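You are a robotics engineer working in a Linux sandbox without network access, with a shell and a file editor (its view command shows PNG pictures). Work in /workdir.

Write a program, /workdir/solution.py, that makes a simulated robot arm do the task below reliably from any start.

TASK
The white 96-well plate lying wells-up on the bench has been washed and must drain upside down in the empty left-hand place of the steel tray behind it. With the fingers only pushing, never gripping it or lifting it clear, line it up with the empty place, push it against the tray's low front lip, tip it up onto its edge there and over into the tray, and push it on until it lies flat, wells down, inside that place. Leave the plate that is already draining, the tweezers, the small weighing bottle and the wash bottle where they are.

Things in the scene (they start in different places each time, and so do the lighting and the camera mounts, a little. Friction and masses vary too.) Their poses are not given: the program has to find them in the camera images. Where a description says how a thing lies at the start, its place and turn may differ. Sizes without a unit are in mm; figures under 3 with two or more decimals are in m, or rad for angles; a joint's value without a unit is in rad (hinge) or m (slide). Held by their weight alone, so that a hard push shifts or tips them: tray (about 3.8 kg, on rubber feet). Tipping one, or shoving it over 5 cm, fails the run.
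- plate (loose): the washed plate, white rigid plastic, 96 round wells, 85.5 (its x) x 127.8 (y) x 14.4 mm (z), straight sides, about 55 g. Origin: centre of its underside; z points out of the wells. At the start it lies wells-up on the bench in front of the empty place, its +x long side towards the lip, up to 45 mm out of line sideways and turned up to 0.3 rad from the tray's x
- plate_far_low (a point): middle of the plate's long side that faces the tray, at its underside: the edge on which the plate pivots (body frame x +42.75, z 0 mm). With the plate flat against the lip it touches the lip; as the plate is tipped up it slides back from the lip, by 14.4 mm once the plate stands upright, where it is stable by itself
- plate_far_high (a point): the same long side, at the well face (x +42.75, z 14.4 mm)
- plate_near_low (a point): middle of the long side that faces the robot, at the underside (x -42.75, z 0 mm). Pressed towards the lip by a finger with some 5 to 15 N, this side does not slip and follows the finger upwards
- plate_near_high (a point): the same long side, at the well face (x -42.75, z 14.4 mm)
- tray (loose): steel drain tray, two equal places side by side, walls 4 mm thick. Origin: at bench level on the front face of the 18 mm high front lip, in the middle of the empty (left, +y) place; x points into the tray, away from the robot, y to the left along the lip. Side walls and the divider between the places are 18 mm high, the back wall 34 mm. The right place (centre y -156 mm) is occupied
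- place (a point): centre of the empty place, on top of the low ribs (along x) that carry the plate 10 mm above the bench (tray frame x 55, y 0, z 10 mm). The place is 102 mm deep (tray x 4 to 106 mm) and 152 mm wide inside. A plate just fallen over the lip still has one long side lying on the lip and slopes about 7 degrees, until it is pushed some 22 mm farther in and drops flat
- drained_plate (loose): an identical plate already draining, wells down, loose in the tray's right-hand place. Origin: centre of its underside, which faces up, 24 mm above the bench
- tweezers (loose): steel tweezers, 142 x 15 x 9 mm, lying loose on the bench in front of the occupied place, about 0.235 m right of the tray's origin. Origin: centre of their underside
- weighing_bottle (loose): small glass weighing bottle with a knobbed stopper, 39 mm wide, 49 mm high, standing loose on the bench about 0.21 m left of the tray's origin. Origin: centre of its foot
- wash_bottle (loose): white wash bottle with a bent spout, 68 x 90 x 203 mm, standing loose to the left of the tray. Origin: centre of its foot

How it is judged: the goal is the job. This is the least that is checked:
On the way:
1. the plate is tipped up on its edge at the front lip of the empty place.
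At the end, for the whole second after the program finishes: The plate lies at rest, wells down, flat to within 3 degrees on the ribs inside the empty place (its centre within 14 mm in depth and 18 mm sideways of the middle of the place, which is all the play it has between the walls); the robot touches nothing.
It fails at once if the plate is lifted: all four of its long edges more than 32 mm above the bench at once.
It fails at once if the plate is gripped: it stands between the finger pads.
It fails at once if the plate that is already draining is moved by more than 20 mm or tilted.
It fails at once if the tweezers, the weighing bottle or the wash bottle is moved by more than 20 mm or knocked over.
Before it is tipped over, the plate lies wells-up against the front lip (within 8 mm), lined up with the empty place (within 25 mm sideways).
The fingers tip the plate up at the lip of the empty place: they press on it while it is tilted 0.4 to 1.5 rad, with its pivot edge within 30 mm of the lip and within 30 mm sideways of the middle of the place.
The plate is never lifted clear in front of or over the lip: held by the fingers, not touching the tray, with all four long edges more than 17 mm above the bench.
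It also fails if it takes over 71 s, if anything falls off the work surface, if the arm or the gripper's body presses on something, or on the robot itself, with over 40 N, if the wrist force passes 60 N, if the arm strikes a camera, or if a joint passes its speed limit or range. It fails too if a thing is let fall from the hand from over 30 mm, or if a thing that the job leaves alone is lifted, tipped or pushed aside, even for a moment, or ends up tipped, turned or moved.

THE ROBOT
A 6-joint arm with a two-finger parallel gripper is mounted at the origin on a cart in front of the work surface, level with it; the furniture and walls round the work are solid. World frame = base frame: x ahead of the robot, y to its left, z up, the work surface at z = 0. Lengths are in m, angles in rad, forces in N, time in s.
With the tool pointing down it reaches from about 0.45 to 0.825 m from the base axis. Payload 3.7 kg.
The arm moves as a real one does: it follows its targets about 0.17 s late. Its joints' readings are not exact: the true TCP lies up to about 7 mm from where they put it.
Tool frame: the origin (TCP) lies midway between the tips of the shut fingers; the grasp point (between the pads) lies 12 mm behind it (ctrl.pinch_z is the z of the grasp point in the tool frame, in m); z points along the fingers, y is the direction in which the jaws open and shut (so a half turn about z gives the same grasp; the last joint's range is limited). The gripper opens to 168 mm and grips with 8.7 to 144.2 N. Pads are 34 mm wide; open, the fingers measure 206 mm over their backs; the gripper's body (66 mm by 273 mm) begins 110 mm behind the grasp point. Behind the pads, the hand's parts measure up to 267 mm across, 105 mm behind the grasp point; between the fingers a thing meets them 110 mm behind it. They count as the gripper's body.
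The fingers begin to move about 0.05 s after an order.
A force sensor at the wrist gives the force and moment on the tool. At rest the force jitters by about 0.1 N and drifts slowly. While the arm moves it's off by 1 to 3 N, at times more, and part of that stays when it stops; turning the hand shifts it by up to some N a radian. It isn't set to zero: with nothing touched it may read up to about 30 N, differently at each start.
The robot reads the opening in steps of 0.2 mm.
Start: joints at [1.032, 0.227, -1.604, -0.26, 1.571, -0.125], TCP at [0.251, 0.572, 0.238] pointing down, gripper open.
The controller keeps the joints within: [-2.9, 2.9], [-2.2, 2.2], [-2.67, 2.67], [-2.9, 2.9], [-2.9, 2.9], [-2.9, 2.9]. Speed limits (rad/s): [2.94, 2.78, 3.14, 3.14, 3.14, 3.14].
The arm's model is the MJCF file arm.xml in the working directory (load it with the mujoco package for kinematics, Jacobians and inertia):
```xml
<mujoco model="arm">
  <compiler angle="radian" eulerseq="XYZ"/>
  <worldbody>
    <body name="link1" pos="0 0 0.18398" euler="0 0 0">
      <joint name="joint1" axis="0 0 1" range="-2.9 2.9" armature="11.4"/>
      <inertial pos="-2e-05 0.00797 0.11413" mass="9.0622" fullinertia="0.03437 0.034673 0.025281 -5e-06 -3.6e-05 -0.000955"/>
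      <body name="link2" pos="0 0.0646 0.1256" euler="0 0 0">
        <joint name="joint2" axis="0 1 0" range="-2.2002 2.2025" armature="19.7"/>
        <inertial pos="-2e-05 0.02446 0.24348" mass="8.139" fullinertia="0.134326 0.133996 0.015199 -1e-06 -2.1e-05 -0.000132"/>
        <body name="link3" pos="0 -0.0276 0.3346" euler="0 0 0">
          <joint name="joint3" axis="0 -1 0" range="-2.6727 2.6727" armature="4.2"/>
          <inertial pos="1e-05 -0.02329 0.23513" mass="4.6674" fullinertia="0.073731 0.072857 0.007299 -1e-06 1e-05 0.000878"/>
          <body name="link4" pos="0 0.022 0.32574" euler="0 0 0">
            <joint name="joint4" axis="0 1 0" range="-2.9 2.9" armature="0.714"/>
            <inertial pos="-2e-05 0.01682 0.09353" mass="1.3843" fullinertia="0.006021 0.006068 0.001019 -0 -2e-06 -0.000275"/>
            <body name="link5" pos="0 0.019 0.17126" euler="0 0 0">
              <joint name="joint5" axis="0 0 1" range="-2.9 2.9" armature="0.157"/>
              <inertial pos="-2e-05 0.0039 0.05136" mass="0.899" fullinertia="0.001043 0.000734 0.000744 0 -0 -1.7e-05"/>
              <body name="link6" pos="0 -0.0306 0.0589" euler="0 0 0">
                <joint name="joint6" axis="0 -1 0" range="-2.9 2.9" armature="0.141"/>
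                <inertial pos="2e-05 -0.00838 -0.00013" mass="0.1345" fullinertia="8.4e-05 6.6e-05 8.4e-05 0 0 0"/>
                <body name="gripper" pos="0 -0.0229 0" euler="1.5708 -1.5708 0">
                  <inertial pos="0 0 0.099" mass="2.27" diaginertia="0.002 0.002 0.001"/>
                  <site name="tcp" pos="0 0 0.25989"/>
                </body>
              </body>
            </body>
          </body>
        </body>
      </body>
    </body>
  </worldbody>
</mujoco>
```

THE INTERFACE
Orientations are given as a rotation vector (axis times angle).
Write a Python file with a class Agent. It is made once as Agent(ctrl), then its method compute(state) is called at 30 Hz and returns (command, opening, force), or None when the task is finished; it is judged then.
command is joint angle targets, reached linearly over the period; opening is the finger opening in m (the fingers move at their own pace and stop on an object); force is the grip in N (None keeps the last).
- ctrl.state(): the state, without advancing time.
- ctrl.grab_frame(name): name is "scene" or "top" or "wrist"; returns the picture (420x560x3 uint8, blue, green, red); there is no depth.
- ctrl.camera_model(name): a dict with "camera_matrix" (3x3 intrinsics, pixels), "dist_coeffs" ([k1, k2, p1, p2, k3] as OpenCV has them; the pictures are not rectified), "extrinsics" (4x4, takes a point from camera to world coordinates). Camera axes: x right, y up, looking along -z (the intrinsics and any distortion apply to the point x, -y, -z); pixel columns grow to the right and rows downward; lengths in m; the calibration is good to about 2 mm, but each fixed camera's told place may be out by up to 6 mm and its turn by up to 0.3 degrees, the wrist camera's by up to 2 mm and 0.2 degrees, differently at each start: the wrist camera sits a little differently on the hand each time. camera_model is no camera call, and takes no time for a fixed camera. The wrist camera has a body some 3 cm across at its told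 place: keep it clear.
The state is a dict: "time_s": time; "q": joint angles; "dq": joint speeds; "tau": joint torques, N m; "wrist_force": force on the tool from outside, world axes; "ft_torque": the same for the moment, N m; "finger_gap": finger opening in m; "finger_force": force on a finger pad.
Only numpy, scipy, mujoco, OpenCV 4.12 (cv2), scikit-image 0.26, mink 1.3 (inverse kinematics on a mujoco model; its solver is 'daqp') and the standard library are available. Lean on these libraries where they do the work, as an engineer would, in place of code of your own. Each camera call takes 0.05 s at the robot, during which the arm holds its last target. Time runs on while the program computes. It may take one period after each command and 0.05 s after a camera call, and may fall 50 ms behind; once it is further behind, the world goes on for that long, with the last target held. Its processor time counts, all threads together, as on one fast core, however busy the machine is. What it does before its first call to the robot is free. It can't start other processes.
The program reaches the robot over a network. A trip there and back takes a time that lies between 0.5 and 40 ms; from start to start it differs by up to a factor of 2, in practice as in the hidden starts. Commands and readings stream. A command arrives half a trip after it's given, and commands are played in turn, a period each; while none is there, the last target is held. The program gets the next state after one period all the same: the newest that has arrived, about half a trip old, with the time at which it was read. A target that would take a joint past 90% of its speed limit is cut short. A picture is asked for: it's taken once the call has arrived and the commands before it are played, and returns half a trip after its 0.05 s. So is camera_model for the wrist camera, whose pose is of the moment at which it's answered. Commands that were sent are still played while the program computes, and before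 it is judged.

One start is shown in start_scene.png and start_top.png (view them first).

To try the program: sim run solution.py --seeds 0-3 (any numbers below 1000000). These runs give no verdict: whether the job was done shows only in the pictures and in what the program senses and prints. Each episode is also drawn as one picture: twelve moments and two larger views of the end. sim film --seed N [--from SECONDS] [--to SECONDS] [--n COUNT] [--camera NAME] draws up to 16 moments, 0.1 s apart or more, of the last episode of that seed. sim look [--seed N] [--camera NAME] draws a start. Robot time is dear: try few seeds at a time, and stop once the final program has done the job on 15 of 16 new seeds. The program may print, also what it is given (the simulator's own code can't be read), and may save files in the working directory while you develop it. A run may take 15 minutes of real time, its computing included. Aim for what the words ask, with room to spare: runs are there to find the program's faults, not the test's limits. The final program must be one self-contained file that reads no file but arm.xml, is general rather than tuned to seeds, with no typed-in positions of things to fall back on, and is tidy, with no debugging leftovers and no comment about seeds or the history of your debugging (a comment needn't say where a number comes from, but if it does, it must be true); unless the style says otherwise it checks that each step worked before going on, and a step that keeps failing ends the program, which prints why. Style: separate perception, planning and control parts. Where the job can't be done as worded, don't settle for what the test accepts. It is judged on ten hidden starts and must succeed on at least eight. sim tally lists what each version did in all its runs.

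```bash
cd /workdir; ls -la; sim --help; cat arm.xml | head -5; nproc
```

View /workdir/start_scene.png

View /workdir/start_top.png

```text
total 768
drwxr-xr-x  3 agent agent   4096 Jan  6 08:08 .
drwxr-xr-x 23 root  root    4096 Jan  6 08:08 ..
-rw-r--r--  1 agent agent   2089 Jan  1  1970 arm.xml
drwxr-xr-x  2 agent agent   4096 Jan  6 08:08 pics
-rw-r--r--  1 agent agent 421016 Jan  1  1970 start_scene.png
-rw-r--r--  1 agent agent 345579 Jan  1  1970 start_top.png
usage: sim [-h] {run,look,film,tally} ...

positional arguments:
  {run,look,film,tally}

options:
  -h, --help            show this help message and exit
<mujoco model="arm">
  <compiler angle="radian" eulerseq="XYZ"/>
  <worldbody>
    <body name="link1" pos="0 0 0.18398" euler="0 0 0">
      <joint name="joint1" axis="0 0 1" range="-2.9 2.9" armature="11.4"/>
4
```

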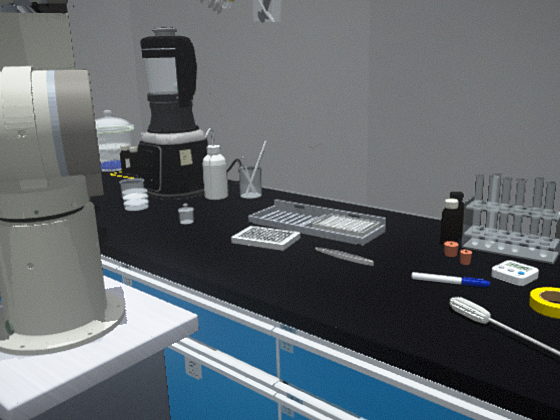

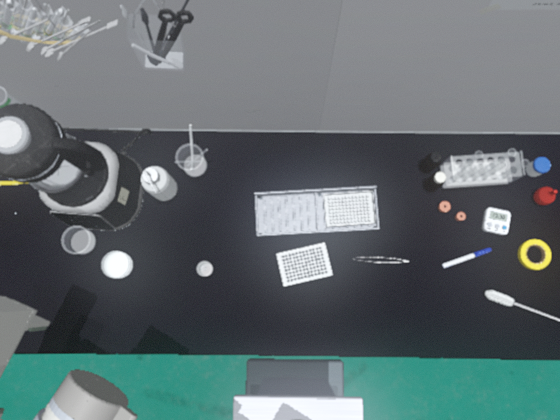

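```bash
cd /workdir; for c in run look film tally; do sim $c --help; done; ls pics; for s in 1 2 3; do sim look --seed $s --camera top; done; sim look --seed 1 --camera wrist; python3 -c "import matplotlib; print('mpl')"
```

```text
usage: sim run [-h] [--seeds SEEDS] [--film] program

positional arguments:
  program

options:
  -h, --help     show this help message and exit
  --seeds SEEDS
  --film
usage: sim look [-h] [--seed SEED] [--camera CAMERA]

options:
  -h, --help       show this help message and exit
  --seed SEED
  --camera CAMERA
usage: sim film [-h] [--seed SEED] [--from START] [--to STOP] [--n N]
                [--camera CAMERA]

options:
  -h, --help       show this help message and exit
  --seed SEED
  --from START
  --to STOP
  --n N
  --camera CAMERA
usage: sim tally [-h] [program]

positional arguments:
  program

options:
  -h, --help  show this help message and exit
picture: /workdir/pics/look_1.png
picture: /workdir/pics/look_2.png
picture: /workdir/pics/look_3.png
picture: /workdir/pics/look_4.png
Traceback (most recent call last):
  File "<string>", line 1, in <module>
    import matplotlib; print('mpl')
    ^^^^^^^^^^^^^^^^^
ModuleNotFoundError: No module named 'matplotlib'
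```

View /workdir/pics/look_1.png

View /workdir/pics/look_2.png

View /workdir/pics/look_3.png

View /workdir/pics/look_4.png

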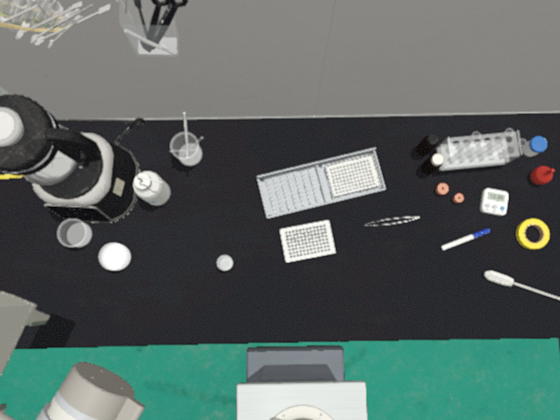

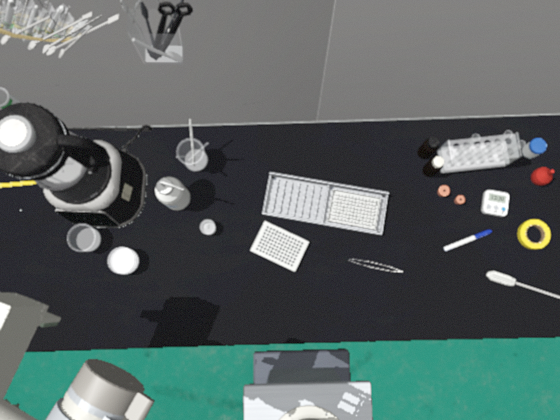

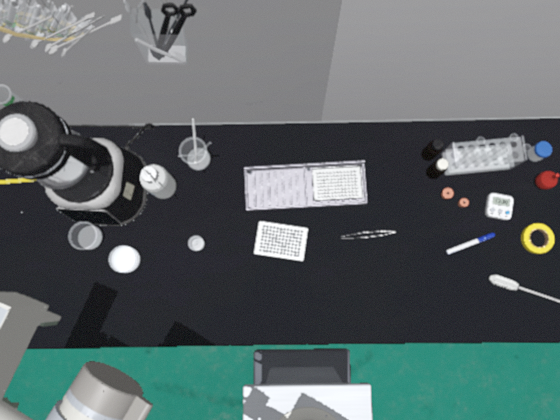

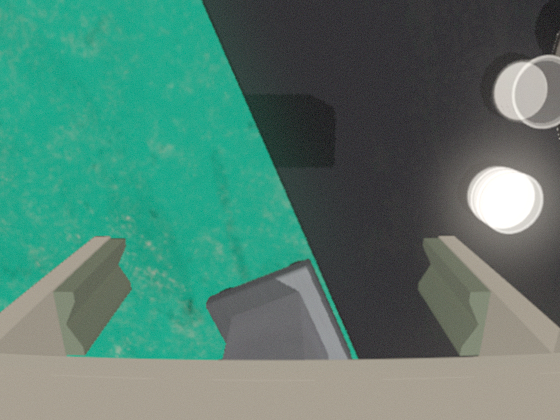

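```bash
cd /workdir; mkdir -p dev; cat > dev/p0.py <<'E'
import numpy as np, pickle, cv2
class Agent:
    def __init__(s,ctrl):
        s.c=ctrl
        np.set_printoptions(precision=4,suppress=True)
        print([a for a in dir(ctrl) if not a.startswith('_')], ctrl.pinch_z)
        d={}
        for n in ['scene','top','wrist']:
            m=ctrl.camera_model(n); print(n,m); d[n]=(m,ctrl.grab_frame(n))
        d['st']=ctrl.state(); print(d['st'])
        pickle.dump(d,open('/workdir/dev/p0.pkl','wb'))
    def compute(s,st): return None
E
sim run dev/p0.py --seeds 0; ls dev pics
python3 -c "
import mujoco,numpy as np
np.set_printoptions(precision=4,suppress=True)
m=mujoco.MjModel.from_xml_path('arm.xml');d=mujoco.MjData(m);d.qpos[:]=[1.032, 0.227, -1.604, -0.26, 1.571, -0.125];mujoco.mj_forward(m,d);print(d.site_xpos,d.site_xmat.reshape(3,3));print(d.xpos)"
```

```text
seed 0: ran (1.59 s)
  peaks (forces smoothed over 0.04 s; joint_speed as a share of its limit): {'wrist_N': 0.03, 'joint_speed': 0.0}
  printed:
    ['Unreachable', 'camera_model', 'grab_frame', 'pinch_z', 'state'] -0.0115
    scene {'camera_matrix': array([[538.3873,   0.    , 284.925 ],
           [  0.    , 538.3873, 209.0988],
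           [  0.    ,   0.    ,   1.    ]]), 'dist_coeffs': array([0.0239, 0.    , 0.    , 0.    , 0.    ]), 'extrinsics': array([[ 0.6579,  0.2123, -0.7225, -0.3488],
           [-0.7524,  0.1452, -0.6425, -0.7991],
           [-0.0315,  0.9664,  0.2553,  0.3746],
           [ 0.    ,  0.    ,  0.    ,  1.    ]])}
    top {'camera_matrix': array([[521.5516,   0.    , 286.0914],
           [  0.    , 521.5516, 213.3387],
           [  0.    ,   0.    ,   1.    ]]), 'dist_coeffs': array([0.0349, 0.    , 0.    , 0.    , 0.    ]), 'extrinsics': array([[ 0.0026,  0.9857, -0.1683,  0.3759],
           [-1.    ,  0.0029,  0.0018,  0.0553],
           [ 0.0022,  0.1683,  0.9857,  1.3449],
           [ 0.    ,  0.    ,  0.    ,  1.    ]])}
    wrist {'camera_matrix': array([[420.9178,   0.    , 282.8906],
           [  0.    , 420.9178, 207.1306],
           [  0.    ,   0.    ,   1.    ]]), 'dist_coeffs': array([-0.0919,  0.    ,  0.    ,  0.    ,  0.    ]), 'extrinsics': array([[ 0.9156,  0.3848,  0.1168,  0.2941],
           [-0.4022,  0.8765,  0.2646,  0.6611],
           [-0.0005, -0.2893,  0.9573,  0.4572],
           [ 0.    ,  0.    ,  0.    ,  1.    ]])}
    {'time_s': 0.275, 'q': array([ 1.0319,  0.2272, -1.605 , -0.2595,  1.5708, -0.1251]), 'dq': array([-0.0002,  0.0004, -0.0003,  0.0001, -0.0001,  0.0004]), 'tau': array([  0.0011, -44.779 ,  33.693 ,  -8.794 ,   0.0135,  -0.0011]), 'wrist_force': array([  8.5873,  16.6229, -27.6791]), 'ft_torque': array([ 0.39  , -0.499 , -0.1737]), 'finger_force': 0.0, 'finger_gap': 0.168103}
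1 run
dev:
p0.pkl
p0.py

pics:
look_1.png
look_2.png
look_3.png
look_4.png
[[0.2512 0.5724 0.2384]] [[ 0.4021  0.9156 -0.0003]
 [ 0.9156 -0.4021 -0.0001]
 [-0.0002 -0.0002 -1.    ]]
[[ 0.      0.      0.    ]
 [ 0.      0.      0.184 ]
 [-0.0554  0.0331  0.3096]
 [ 0.0069  0.0836  0.6356]
 [ 0.1495  0.3651  0.5518]
 [ 0.2211  0.5218  0.5518]
 [ 0.2513  0.5724  0.5211]
 [ 0.2513  0.5724  0.4982]]
```

```bash
cd /workdir; cat > dev/o.py <<'E'
import numpy as np,cv2,pickle
def proj(m,P):
    T=np.linalg.inv(m['extrinsics']);c=(P@T[:3,:3].T+T[:3,3])*[1,-1,-1]
    xy=c[...,:2]/c[...,2:];r2=(xy**2).sum(-1,keepdims=True);K=m['camera_matrix']
    return xy*(1+m['dist_coeffs'][0]*r2)*K[0,0]+K[:2,2]
def ortho(m,img,z,x0,x1,y0,y1,res):
    X,Y=np.meshgrid(np.arange(x1,x0,-res),np.arange(y1,y0,-res),indexing='ij')
    uv=proj(m,np.stack([X,Y,0*X+z],-1)).astype(np.float32)
    return cv2.remap(img,uv[...,0],uv[...,1],cv2.INTER_CUBIC)
if __name__=='__main__':
    d=pickle.load(open('dev/p0.pkl','rb'))
    cv2.imwrite('dev/a.png',ortho(*d['top'],.016,.3,.9,-.5,.5,.001))
E
python3 dev/o.py
```

View /workdir/dev/a.png

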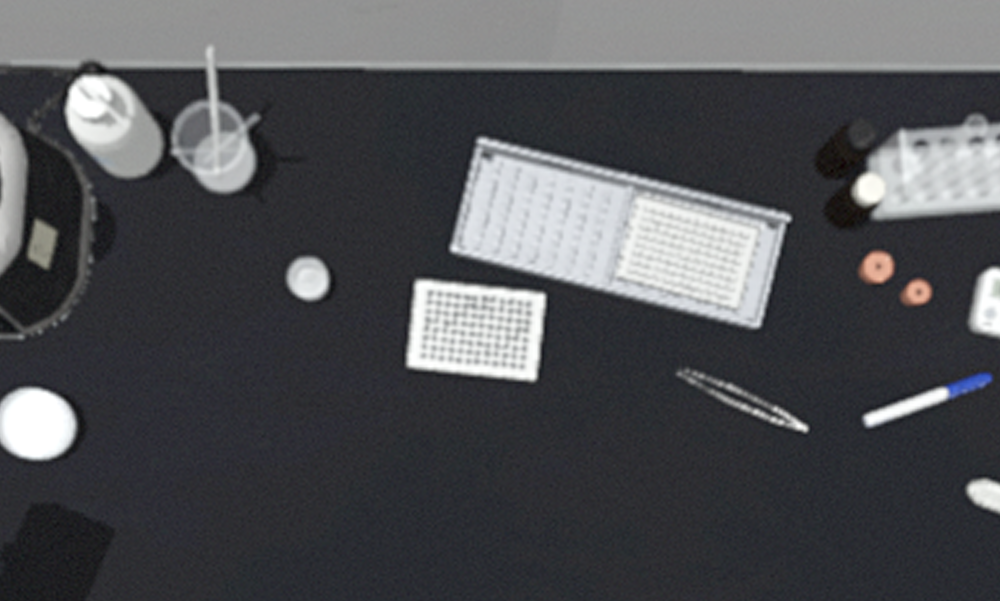

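```bash
cd /workdir; cat > dev/base.py <<'E'
import os
from dataclasses import dataclass
import cv2, mink, mujoco, numpy as np
from scipy.spatial.transform import Rotation
cv2.setNumThreads(1)
DT=1/30
def rot_z(a): return Rotation.from_euler('z',a).as_matrix()
def tool_rotation(yaw,lean=0.0):
    return rot_z(yaw)@Rotation.from_euler('y',-lean).as_matrix()@np.diag([1.,-1,-1])
def proj(m,P):
    T=np.linalg.inv(m['extrinsics']);c=(P@T[:3,:3].T+T[:3,3])*[1,-1,-1]
    xy=c[...,:2]/c[...,2:];r2=(xy**2).sum(-1,keepdims=True);K=m['camera_matrix']
    return xy*(1+m['dist_coeffs'][0]*r2)*K[0,0]+K[:2,2]
def find(m,img,size,z,c,half,yaws,res=.002):
    g=cv2.cvtColor(img,cv2.COLOR_BGR2GRAY)
    best=(-9,)
    for yaw in yaws:
        X,Y=np.meshgrid(np.arange(-half[0],half[0],res),np.arange(-half[1],half[1],res),indexing='ij')
        P=np.stack([X,Y,0*X+z],-1)@rot_z(yaw).T+[*c,0]
        uv=proj(m,P).astype(np.float32)
        o=(cv2.remap(g,uv[...,0],uv[...,1],cv2.INTER_LINEAR)>100).astype(np.float32)
        k=np.round(np.array(size)/res/2).astype(int)*2+1
        a=cv2.boxFilter(o,-1,(k[1],k[0]),normalize=False);b=cv2.boxFilter(o,-1,(k[1]+10,k[0]+10),normalize=False)
        s=a/k.prod()-(b-a)/((k+10).prod()-k.prod())
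        i=np.unravel_index(s.argmax(),s.shape)
        if s[i]>best[0]: best=(s[i],P[i][:2],yaw)
    return best
class Arm:
    def __init__(s,ctrl):
        s.m=mujoco.MjModel.from_xml_path('arm.xml');s.d=mujoco.MjData(s.m)
        s.cfg=mink.Configuration(s.m);s.task=mink.FrameTask('tcp','site',1.,.3)
        s.gap=.168
    def fk(s,q):
        s.d.qpos[:]=q;mujoco.mj_kinematics(s.m,s.d);return s.d.site_xpos[0].copy(),s.d.site_xmat[0].reshape(3,3).copy()
    def start(s,st):
        s.cfg.update(st['q']);s.p,s.R=s.fk(st['q'])
    def cmd(s,p,R):
        s.p,s.R=np.array(p),R
        s.task.set_target(mink.SE3.from_rotation_and_translation(mink.SO3.from_matrix(R),s.p))
        for _ in range(2): s.cfg.integrate_inplace(mink.solve_ik(s.cfg,[s.task],1.,'daqp',1e-8,limits=[]),1.)
        return s.cfg.q.copy(),s.gap,20.
    def move(s,p,R=None,v=.3):
        p0,R0=s.p,s.R;R=R0 if R is None else R
        w=Rotation.from_matrix(R@R0.T).as_rotvec()
        n=int(max(np.linalg.norm(p-p0)/v,np.linalg.norm(w)/1.,.3)*1.5/DT)
        for i in range(1,n+1):
            u=i/n;u=u*u*(3-2*u)
            yield s.cmd(p0+(p-p0)*u,Rotation.from_rotvec(w*u).as_matrix()@R0)
    def wait(s,t):
        for _ in range(int(t/DT)): yield s.cmd(s.p,s.R)
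E
cat > dev/p1.py <<'E'
import sys,pickle; sys.path.insert(0,'/workdir/dev')
from base import *
class Agent:
    def __init__(s,ctrl):
        s.c=ctrl;s.a=Arm(ctrl);s.g=s.run();s.log=[];s.pics=[]
    def compute(s,st):
        s.st=st;r=next(s.g,None)
        s.log.append(np.r_[st['time_s'],s.a.p,s.a.fk(st['q'])[0],st['wrist_force'],st['ft_torque'],st['finger_gap']])
        if r is None: pickle.dump((np.array(s.log),s.pics,s.tray),open('/workdir/dev/p1.pkl','wb'))
        return r
    def snap(s,*names):
        for n in names:
            im=s.c.grab_frame(n);s.pics.append((n,s.c.camera_model(n),im,s.a.fk(s.c.state()['q'])))
    def run(s):
        a=s.a;a.start(s.st);s.snap('top')
        _,m,im,_=s.pics[0]
        sc,c,yaw=find(m,im,(.11,.316),.018,(.62,0),(.22,.4),np.arange(-.4,.41,.03));print(sc,c,yaw)
        F=rot_z(yaw);o=np.r_[c,0]+F@[-.055,.078,0];s.tray=(o,yaw)
        W=lambda *p:o+F@np.array(p)
        R=tool_rotation(yaw)
        yield from a.move(np.r_[a.p[:2],.33])
        yield from a.move(np.array([.45,.25,.33]))
        for p,r in [((-.03,0,.2),R),((-.03,0,.11),R),((-.08,0,.11),R),((-.02,0,.15),tool_rotation(yaw-1.57))]:
            yield from a.move(W(*p),r);yield from a.wait(.7);s.snap('wrist')
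        yield from a.move(W(-.17,-.02,.05),R);yield from a.wait(.6);s.snap('wrist','scene')
        a.gap=.05;yield from a.wait(1.5);s.snap('wrist','scene')
        a.gap=0;yield from a.wait(1.);s.snap('wrist','scene')
        yield from a.move(W(-.17,-.02,.015),R);yield from a.wait(.6)
        f0=s.st['wrist_force']
        while s.st['wrist_force'][2]-f0[2]<4 and a.p[2]>-.012: yield a.cmd(a.p-[0,0,.005*DT],R)
        yield from a.wait(1);s.snap('wrist','scene')
        yield from a.move(a.p+[0,0,.05]);yield from a.wait(.5)
        yield from a.move(a.p,tool_rotation(yaw-.9));yield from a.wait(.6);s.snap('scene')
        a.gap=.05;yield from a.wait(1);s.snap('scene')
        yield from a.move(a.p,tool_rotation(yaw+.67));yield from a.wait(.6);s.snap('scene')
E
sim run dev/p1.py --seeds 0
```

```text
seed 0: stopped at 22.22 s: the force at the wrist passed 60 N (22.22 s, 0.23 s of it while the program computed)
  peaks (forces smoothed over 0.04 s; joint_speed as a share of its limit): {'wrist_N': 60.1, 'joint_speed': 0.32}
  printed:
    0.7339615806366253 [ 0.66596951 -0.11907478] -0.2499999999999999
seed 0 drawn, picture: /workdir/pics/film_2_0.png
1 run
```

View /workdir/pics/film_2_0.png

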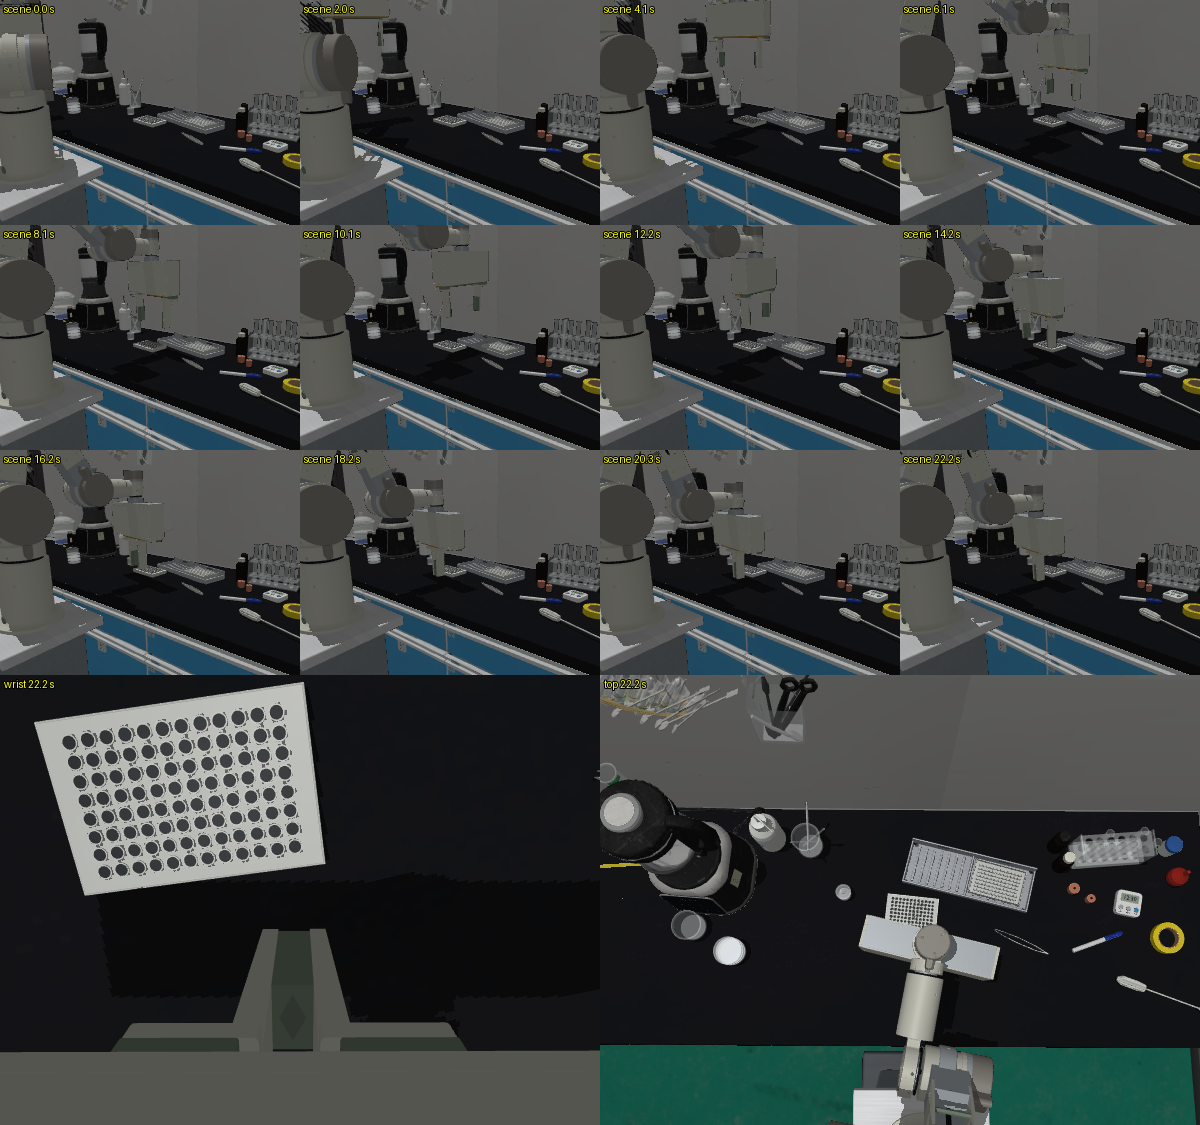

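```bash
cd /workdir; python3 - <<'E'
s=open('dev/p1.py').read()
s=s.replace("        if r is None: pickle","        if r is None or s.dump: s.dump=False;pickle").replace("s.log=[];","s.log=[];s.dump=False;")
s=s.replace("""        yield from a.move(W(-.17,-.02,.015),R);yield from a.wait(.6)
""","""        yield from a.move(W(-.17,-.02,.009),R);s.dump=True;yield from a.wait(.6)
""").replace("<4 and","<2 and").replace(".005*DT],R)",".0015*DT],R)\n        s.dump=True").replace("yield from a.wait(1);s.snap('wrist','scene')\n        yield from a.move(a.p+[0,0,.05])","""yield from a.wait(.6);s.dump=True
        for i in range(40): yield a.cmd(a.p+[0,0,.0005*DT],R)
        s.snap('wrist','scene')
        yield from a.move(a.p+[0,0,.05])""")
open('dev/p1.py','w').write(s)
E
sim run dev/p1.py --seeds 0; python3 - <<'E'
import pickle,numpy as np,cv2
np.set_printoptions(precision=2,suppress=True,linewidth=200)
L,P,T=pickle.load(open('/workdir/dev/p1.pkl','rb'))
i=np.argmin(L[:,3])
for r in L[i-25:i+65:2]: print(round(r[0],2),r[1:7]*1e3,r[7:13])
for n,m,im,(p,R) in P:
    if n=='wrist':
        E=m['extrinsics'];print(R.T@(E[:3,3]-p)*1e3,(R.T@E[:3,:3]).ravel()*1e3)
w=[im for n,m,im,_ in P if n=='wrist']
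cv2.imwrite('/workdir/dev/a.png',np.vstack([np.hstack(w[i:i+3]) for i in (0,3)]))
w=[cv2.resize(im[130:290,180:340],None,fx=3,fy=3,interpolation=cv2.INTER_CUBIC) for n,m,im,_ in P if n=='scene']
w+= [w[0]*0]*8
cv2.imwrite('/workdir/dev/b.png',np.vstack([np.hstack(w[i:i+4]) for i in (0,4)]))
E
```

View /workdir/dev/a.png

View /workdir/dev/b.png

```text
seed 0: ran (36.92 s, 0.23 s of it while the program computed)
  peaks (forces smoothed over 0.04 s; joint_speed as a share of its limit): {'wrist_N': 18.25, 'joint_speed': 0.32}
  printed:
    0.7339615806366253 [ 0.66596951 -0.11907478] -0.2499999999999999
seed 0 drawn, picture: /workdir/pics/film_3_0.png
1 run
25.53 [462.31  -7.21  -1.95 462.31  -7.2   -1.61] [  8.67  16.23 -27.53   0.32  -0.14   0.  ]
25.6 [462.31  -7.21  -2.05 462.31  -7.2   -1.71] [  8.82  15.91 -27.74   0.33  -0.15   0.01]
25.67 [462.31  -7.21  -2.15 462.31  -7.2   -1.81] [  8.92  16.1  -27.62   0.33  -0.14   0.02]
25.73 [462.31  -7.21  -2.25 462.31  -7.2   -1.91] [  8.68  16.15 -27.23   0.34  -0.14   0.01]
25.8 [462.31  -7.21  -2.35 462.31  -7.2   -2.01] [  8.51  16.09 -27.61   0.32  -0.14   0.  ]
25.87 [462.31  -7.21  -2.45 462.31  -7.2   -2.12] [  8.69  16.18 -27.48   0.33  -0.14  -0.  ]
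25.93 [462.31  -7.21  -2.55 462.31  -7.2   -2.21] [  8.91  15.93 -27.38   0.33  -0.14   0.02]
26.0 [462.31  -7.21  -2.65 462.31  -7.2   -2.31] [  8.9   16.19 -27.43   0.33  -0.15   0.  ]
26.07 [462.31  -7.21  -2.75 462.31  -7.2   -2.41] [  8.82  16.03 -27.14   0.33  -0.14  -0.  ]
26.13 [462.31  -7.21  -2.85 462.31  -7.2   -2.51] [  8.72  16.08 -27.63   0.32  -0.15   0.  ]
26.2 [462.31  -7.21  -2.95 462.31  -7.2   -2.62] [  8.61  15.91 -27.61   0.32  -0.15   0.  ]
26.27 [462.31  -7.21  -3.05 462.31  -7.2   -2.71] [  8.77  15.96 -27.55   0.33  -0.14   0.01]
26.33 [462.31  -7.21  -3.15 462.31  -7.2   -2.81] [  8.86  16.01 -27.5    0.32  -0.13   0.01]
26.4 [462.31  -7.21  -3.2  462.34  -7.21  -2.88] [  6.35  16.47 -23.55   0.41   0.59  -0.03]
26.47 [462.31  -7.21  -3.2  462.36  -7.21  -2.93] [  2.93  17.11 -17.56   0.56   1.69  -0.05]
26.53 [462.31  -7.21  -3.2  462.37  -7.21  -2.94] [  0.38  17.53 -13.73   0.65   2.4   -0.07]
26.6 [462.31  -7.21  -3.2  462.38  -7.22  -2.95] [ -0.92  17.59 -12.26   0.71   2.71  -0.07]
26.67 [462.31  -7.21  -3.2  462.38  -7.22  -2.95] [ -0.77  17.69 -12.31   0.7    2.74  -0.09]
26.73 [462.31  -7.21  -3.2  462.38  -7.22  -2.95] [ -0.85  17.73 -12.3    0.71   2.74  -0.08]
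26.8 [462.31  -7.21  -3.2  462.38  -7.22  -2.95] [ -0.98  17.5  -12.36   0.72   2.75  -0.08]
26.87 [462.31  -7.21  -3.2  462.38  -7.22  -2.95] [ -1.09  17.6  -12.29   0.72   2.76  -0.08]
26.93 [462.31  -7.21  -3.2  462.38  -7.22  -2.95] [ -0.76  17.87 -12.3    0.71   2.77  -0.07]
27.0 [462.31  -7.21  -3.18 462.38  -7.22  -2.95] [ -1.12  17.89 -12.14   0.7    2.75  -0.08]
27.07 [462.31  -7.21  -3.15 462.38  -7.22  -2.95] [ -0.99  17.58 -12.35   0.71   2.76  -0.08]
27.13 [462.31  -7.21  -3.12 462.38  -7.22  -2.95] [ -1.    17.57 -12.24   0.71   2.77  -0.08]
27.2 [462.31  -7.21  -3.08 462.38  -7.22  -2.95] [ -1.09  17.49 -12.18   0.71   2.76  -0.08]
27.27 [462.31  -7.21  -3.05 462.38  -7.22  -2.95] [ -1.    17.83 -12.09   0.71   2.76  -0.07]
27.33 [462.31  -7.21  -3.02 462.38  -7.22  -2.95] [ -1.02  17.76 -12.3    0.72   2.76  -0.08]
27.4 [462.31  -7.21  -2.98 462.38  -7.22  -2.95] [ -0.87  17.56 -12.22   0.71   2.77  -0.07]
27.47 [462.31  -7.21  -2.95 462.38  -7.22  -2.95] [ -1.01  17.69 -12.19   0.71   2.76  -0.07]
27.53 [462.31  -7.21  -2.92 462.38  -7.22  -2.95] [ -0.91  17.74 -12.14   0.71   2.76  -0.09]
27.6 [462.31  -7.21  -2.88 462.38  -7.22  -2.95] [ -0.92  17.53 -12.24   0.71   2.76  -0.08]
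27.67 [462.31  -7.21  -2.85 462.38  -7.22  -2.95] [ -1.11  17.66 -12.23   0.72   2.76  -0.07]
27.73 [462.31  -7.21  -2.82 462.38  -7.22  -2.95] [ -0.97  17.8  -12.21   0.7    2.76  -0.08]
27.8 [462.31  -7.21  -2.78 462.38  -7.22  -2.95] [ -0.9   17.73 -12.21   0.71   2.75  -0.07]
27.87 [462.31  -7.21  -2.75 462.38  -7.22  -2.95] [ -1.03  17.52 -12.2    0.72   2.76  -0.09]
27.93 [462.31  -7.21  -2.72 462.38  -7.21  -2.95] [ -1.14  17.6  -12.03   0.7    2.77  -0.09]
28.0 [462.31  -7.21  -2.68 462.38  -7.22  -2.94] [  0.19  17.54 -13.41   0.67   2.42  -0.06]
28.07 [462.31  -7.21  -2.65 462.37  -7.21  -2.93] [  2.41  16.98 -16.62   0.58   1.8   -0.06]
28.13 [462.31  -7.21  -2.62 462.36  -7.21  -2.92] [  3.66  17.04 -18.34   0.51   1.35  -0.05]
28.2 [462.31  -7.21  -2.58 462.35  -7.21  -2.91] [  4.95  16.71 -20.22   0.46   0.99  -0.03]
28.27 [462.31  -7.21  -2.55 462.34  -7.21  -2.9 ] [  6.14  16.64 -21.8    0.41   0.66  -0.03]
28.33 [462.31  -7.21  -1.69 462.33  -7.21  -2.89] [  7.3   16.38 -22.98   0.36   0.36  -0.01]
28.61 [462.31  -7.21   4.23 462.06  -7.16  -2.84] [  9.14  15.89 -27.32   0.29  -0.24   0.01]
28.68 [462.31  -7.21  13.97 461.88  -7.12  -2.84] [  9.51  15.89 -27.11   0.31  -0.25   0.01]
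[  98.62    3.47 -219.78] [  -0.1   957.78  287.5  1000.      0.01    0.32    0.3   287.5  -957.78]
[  98.61    3.47 -219.78] [  -0.1   957.78  287.49 1000.      0.01    0.32    0.3   287.49 -957.78]
[  98.62    3.47 -219.78] [  -0.1   957.78  287.49 1000.      0.01    0.32    0.3   287.49 -957.78]
[  98.62    3.47 -219.78] [  -0.1   957.78  287.49 1000.      0.01    0.31    0.3   287.49 -957.78]
[  98.62    3.47 -219.79] [  -0.1   957.79  287.48 1000.      0.01    0.32    0.3   287.48 -957.79]
[  98.61    3.47 -219.78] [  -0.1   957.78  287.49 1000.      0.01    0.32    0.3   287.49 -957.78]
[  98.62    3.47 -219.78] [  -0.11  957.78  287.49 1000.      0.01    0.32    0.3   287.49 -957.78]
[  98.62    3.47 -219.78] [  -0.1   957.79  287.48 1000.      0.01    0.32    0.3   287.48 -957.79]
```

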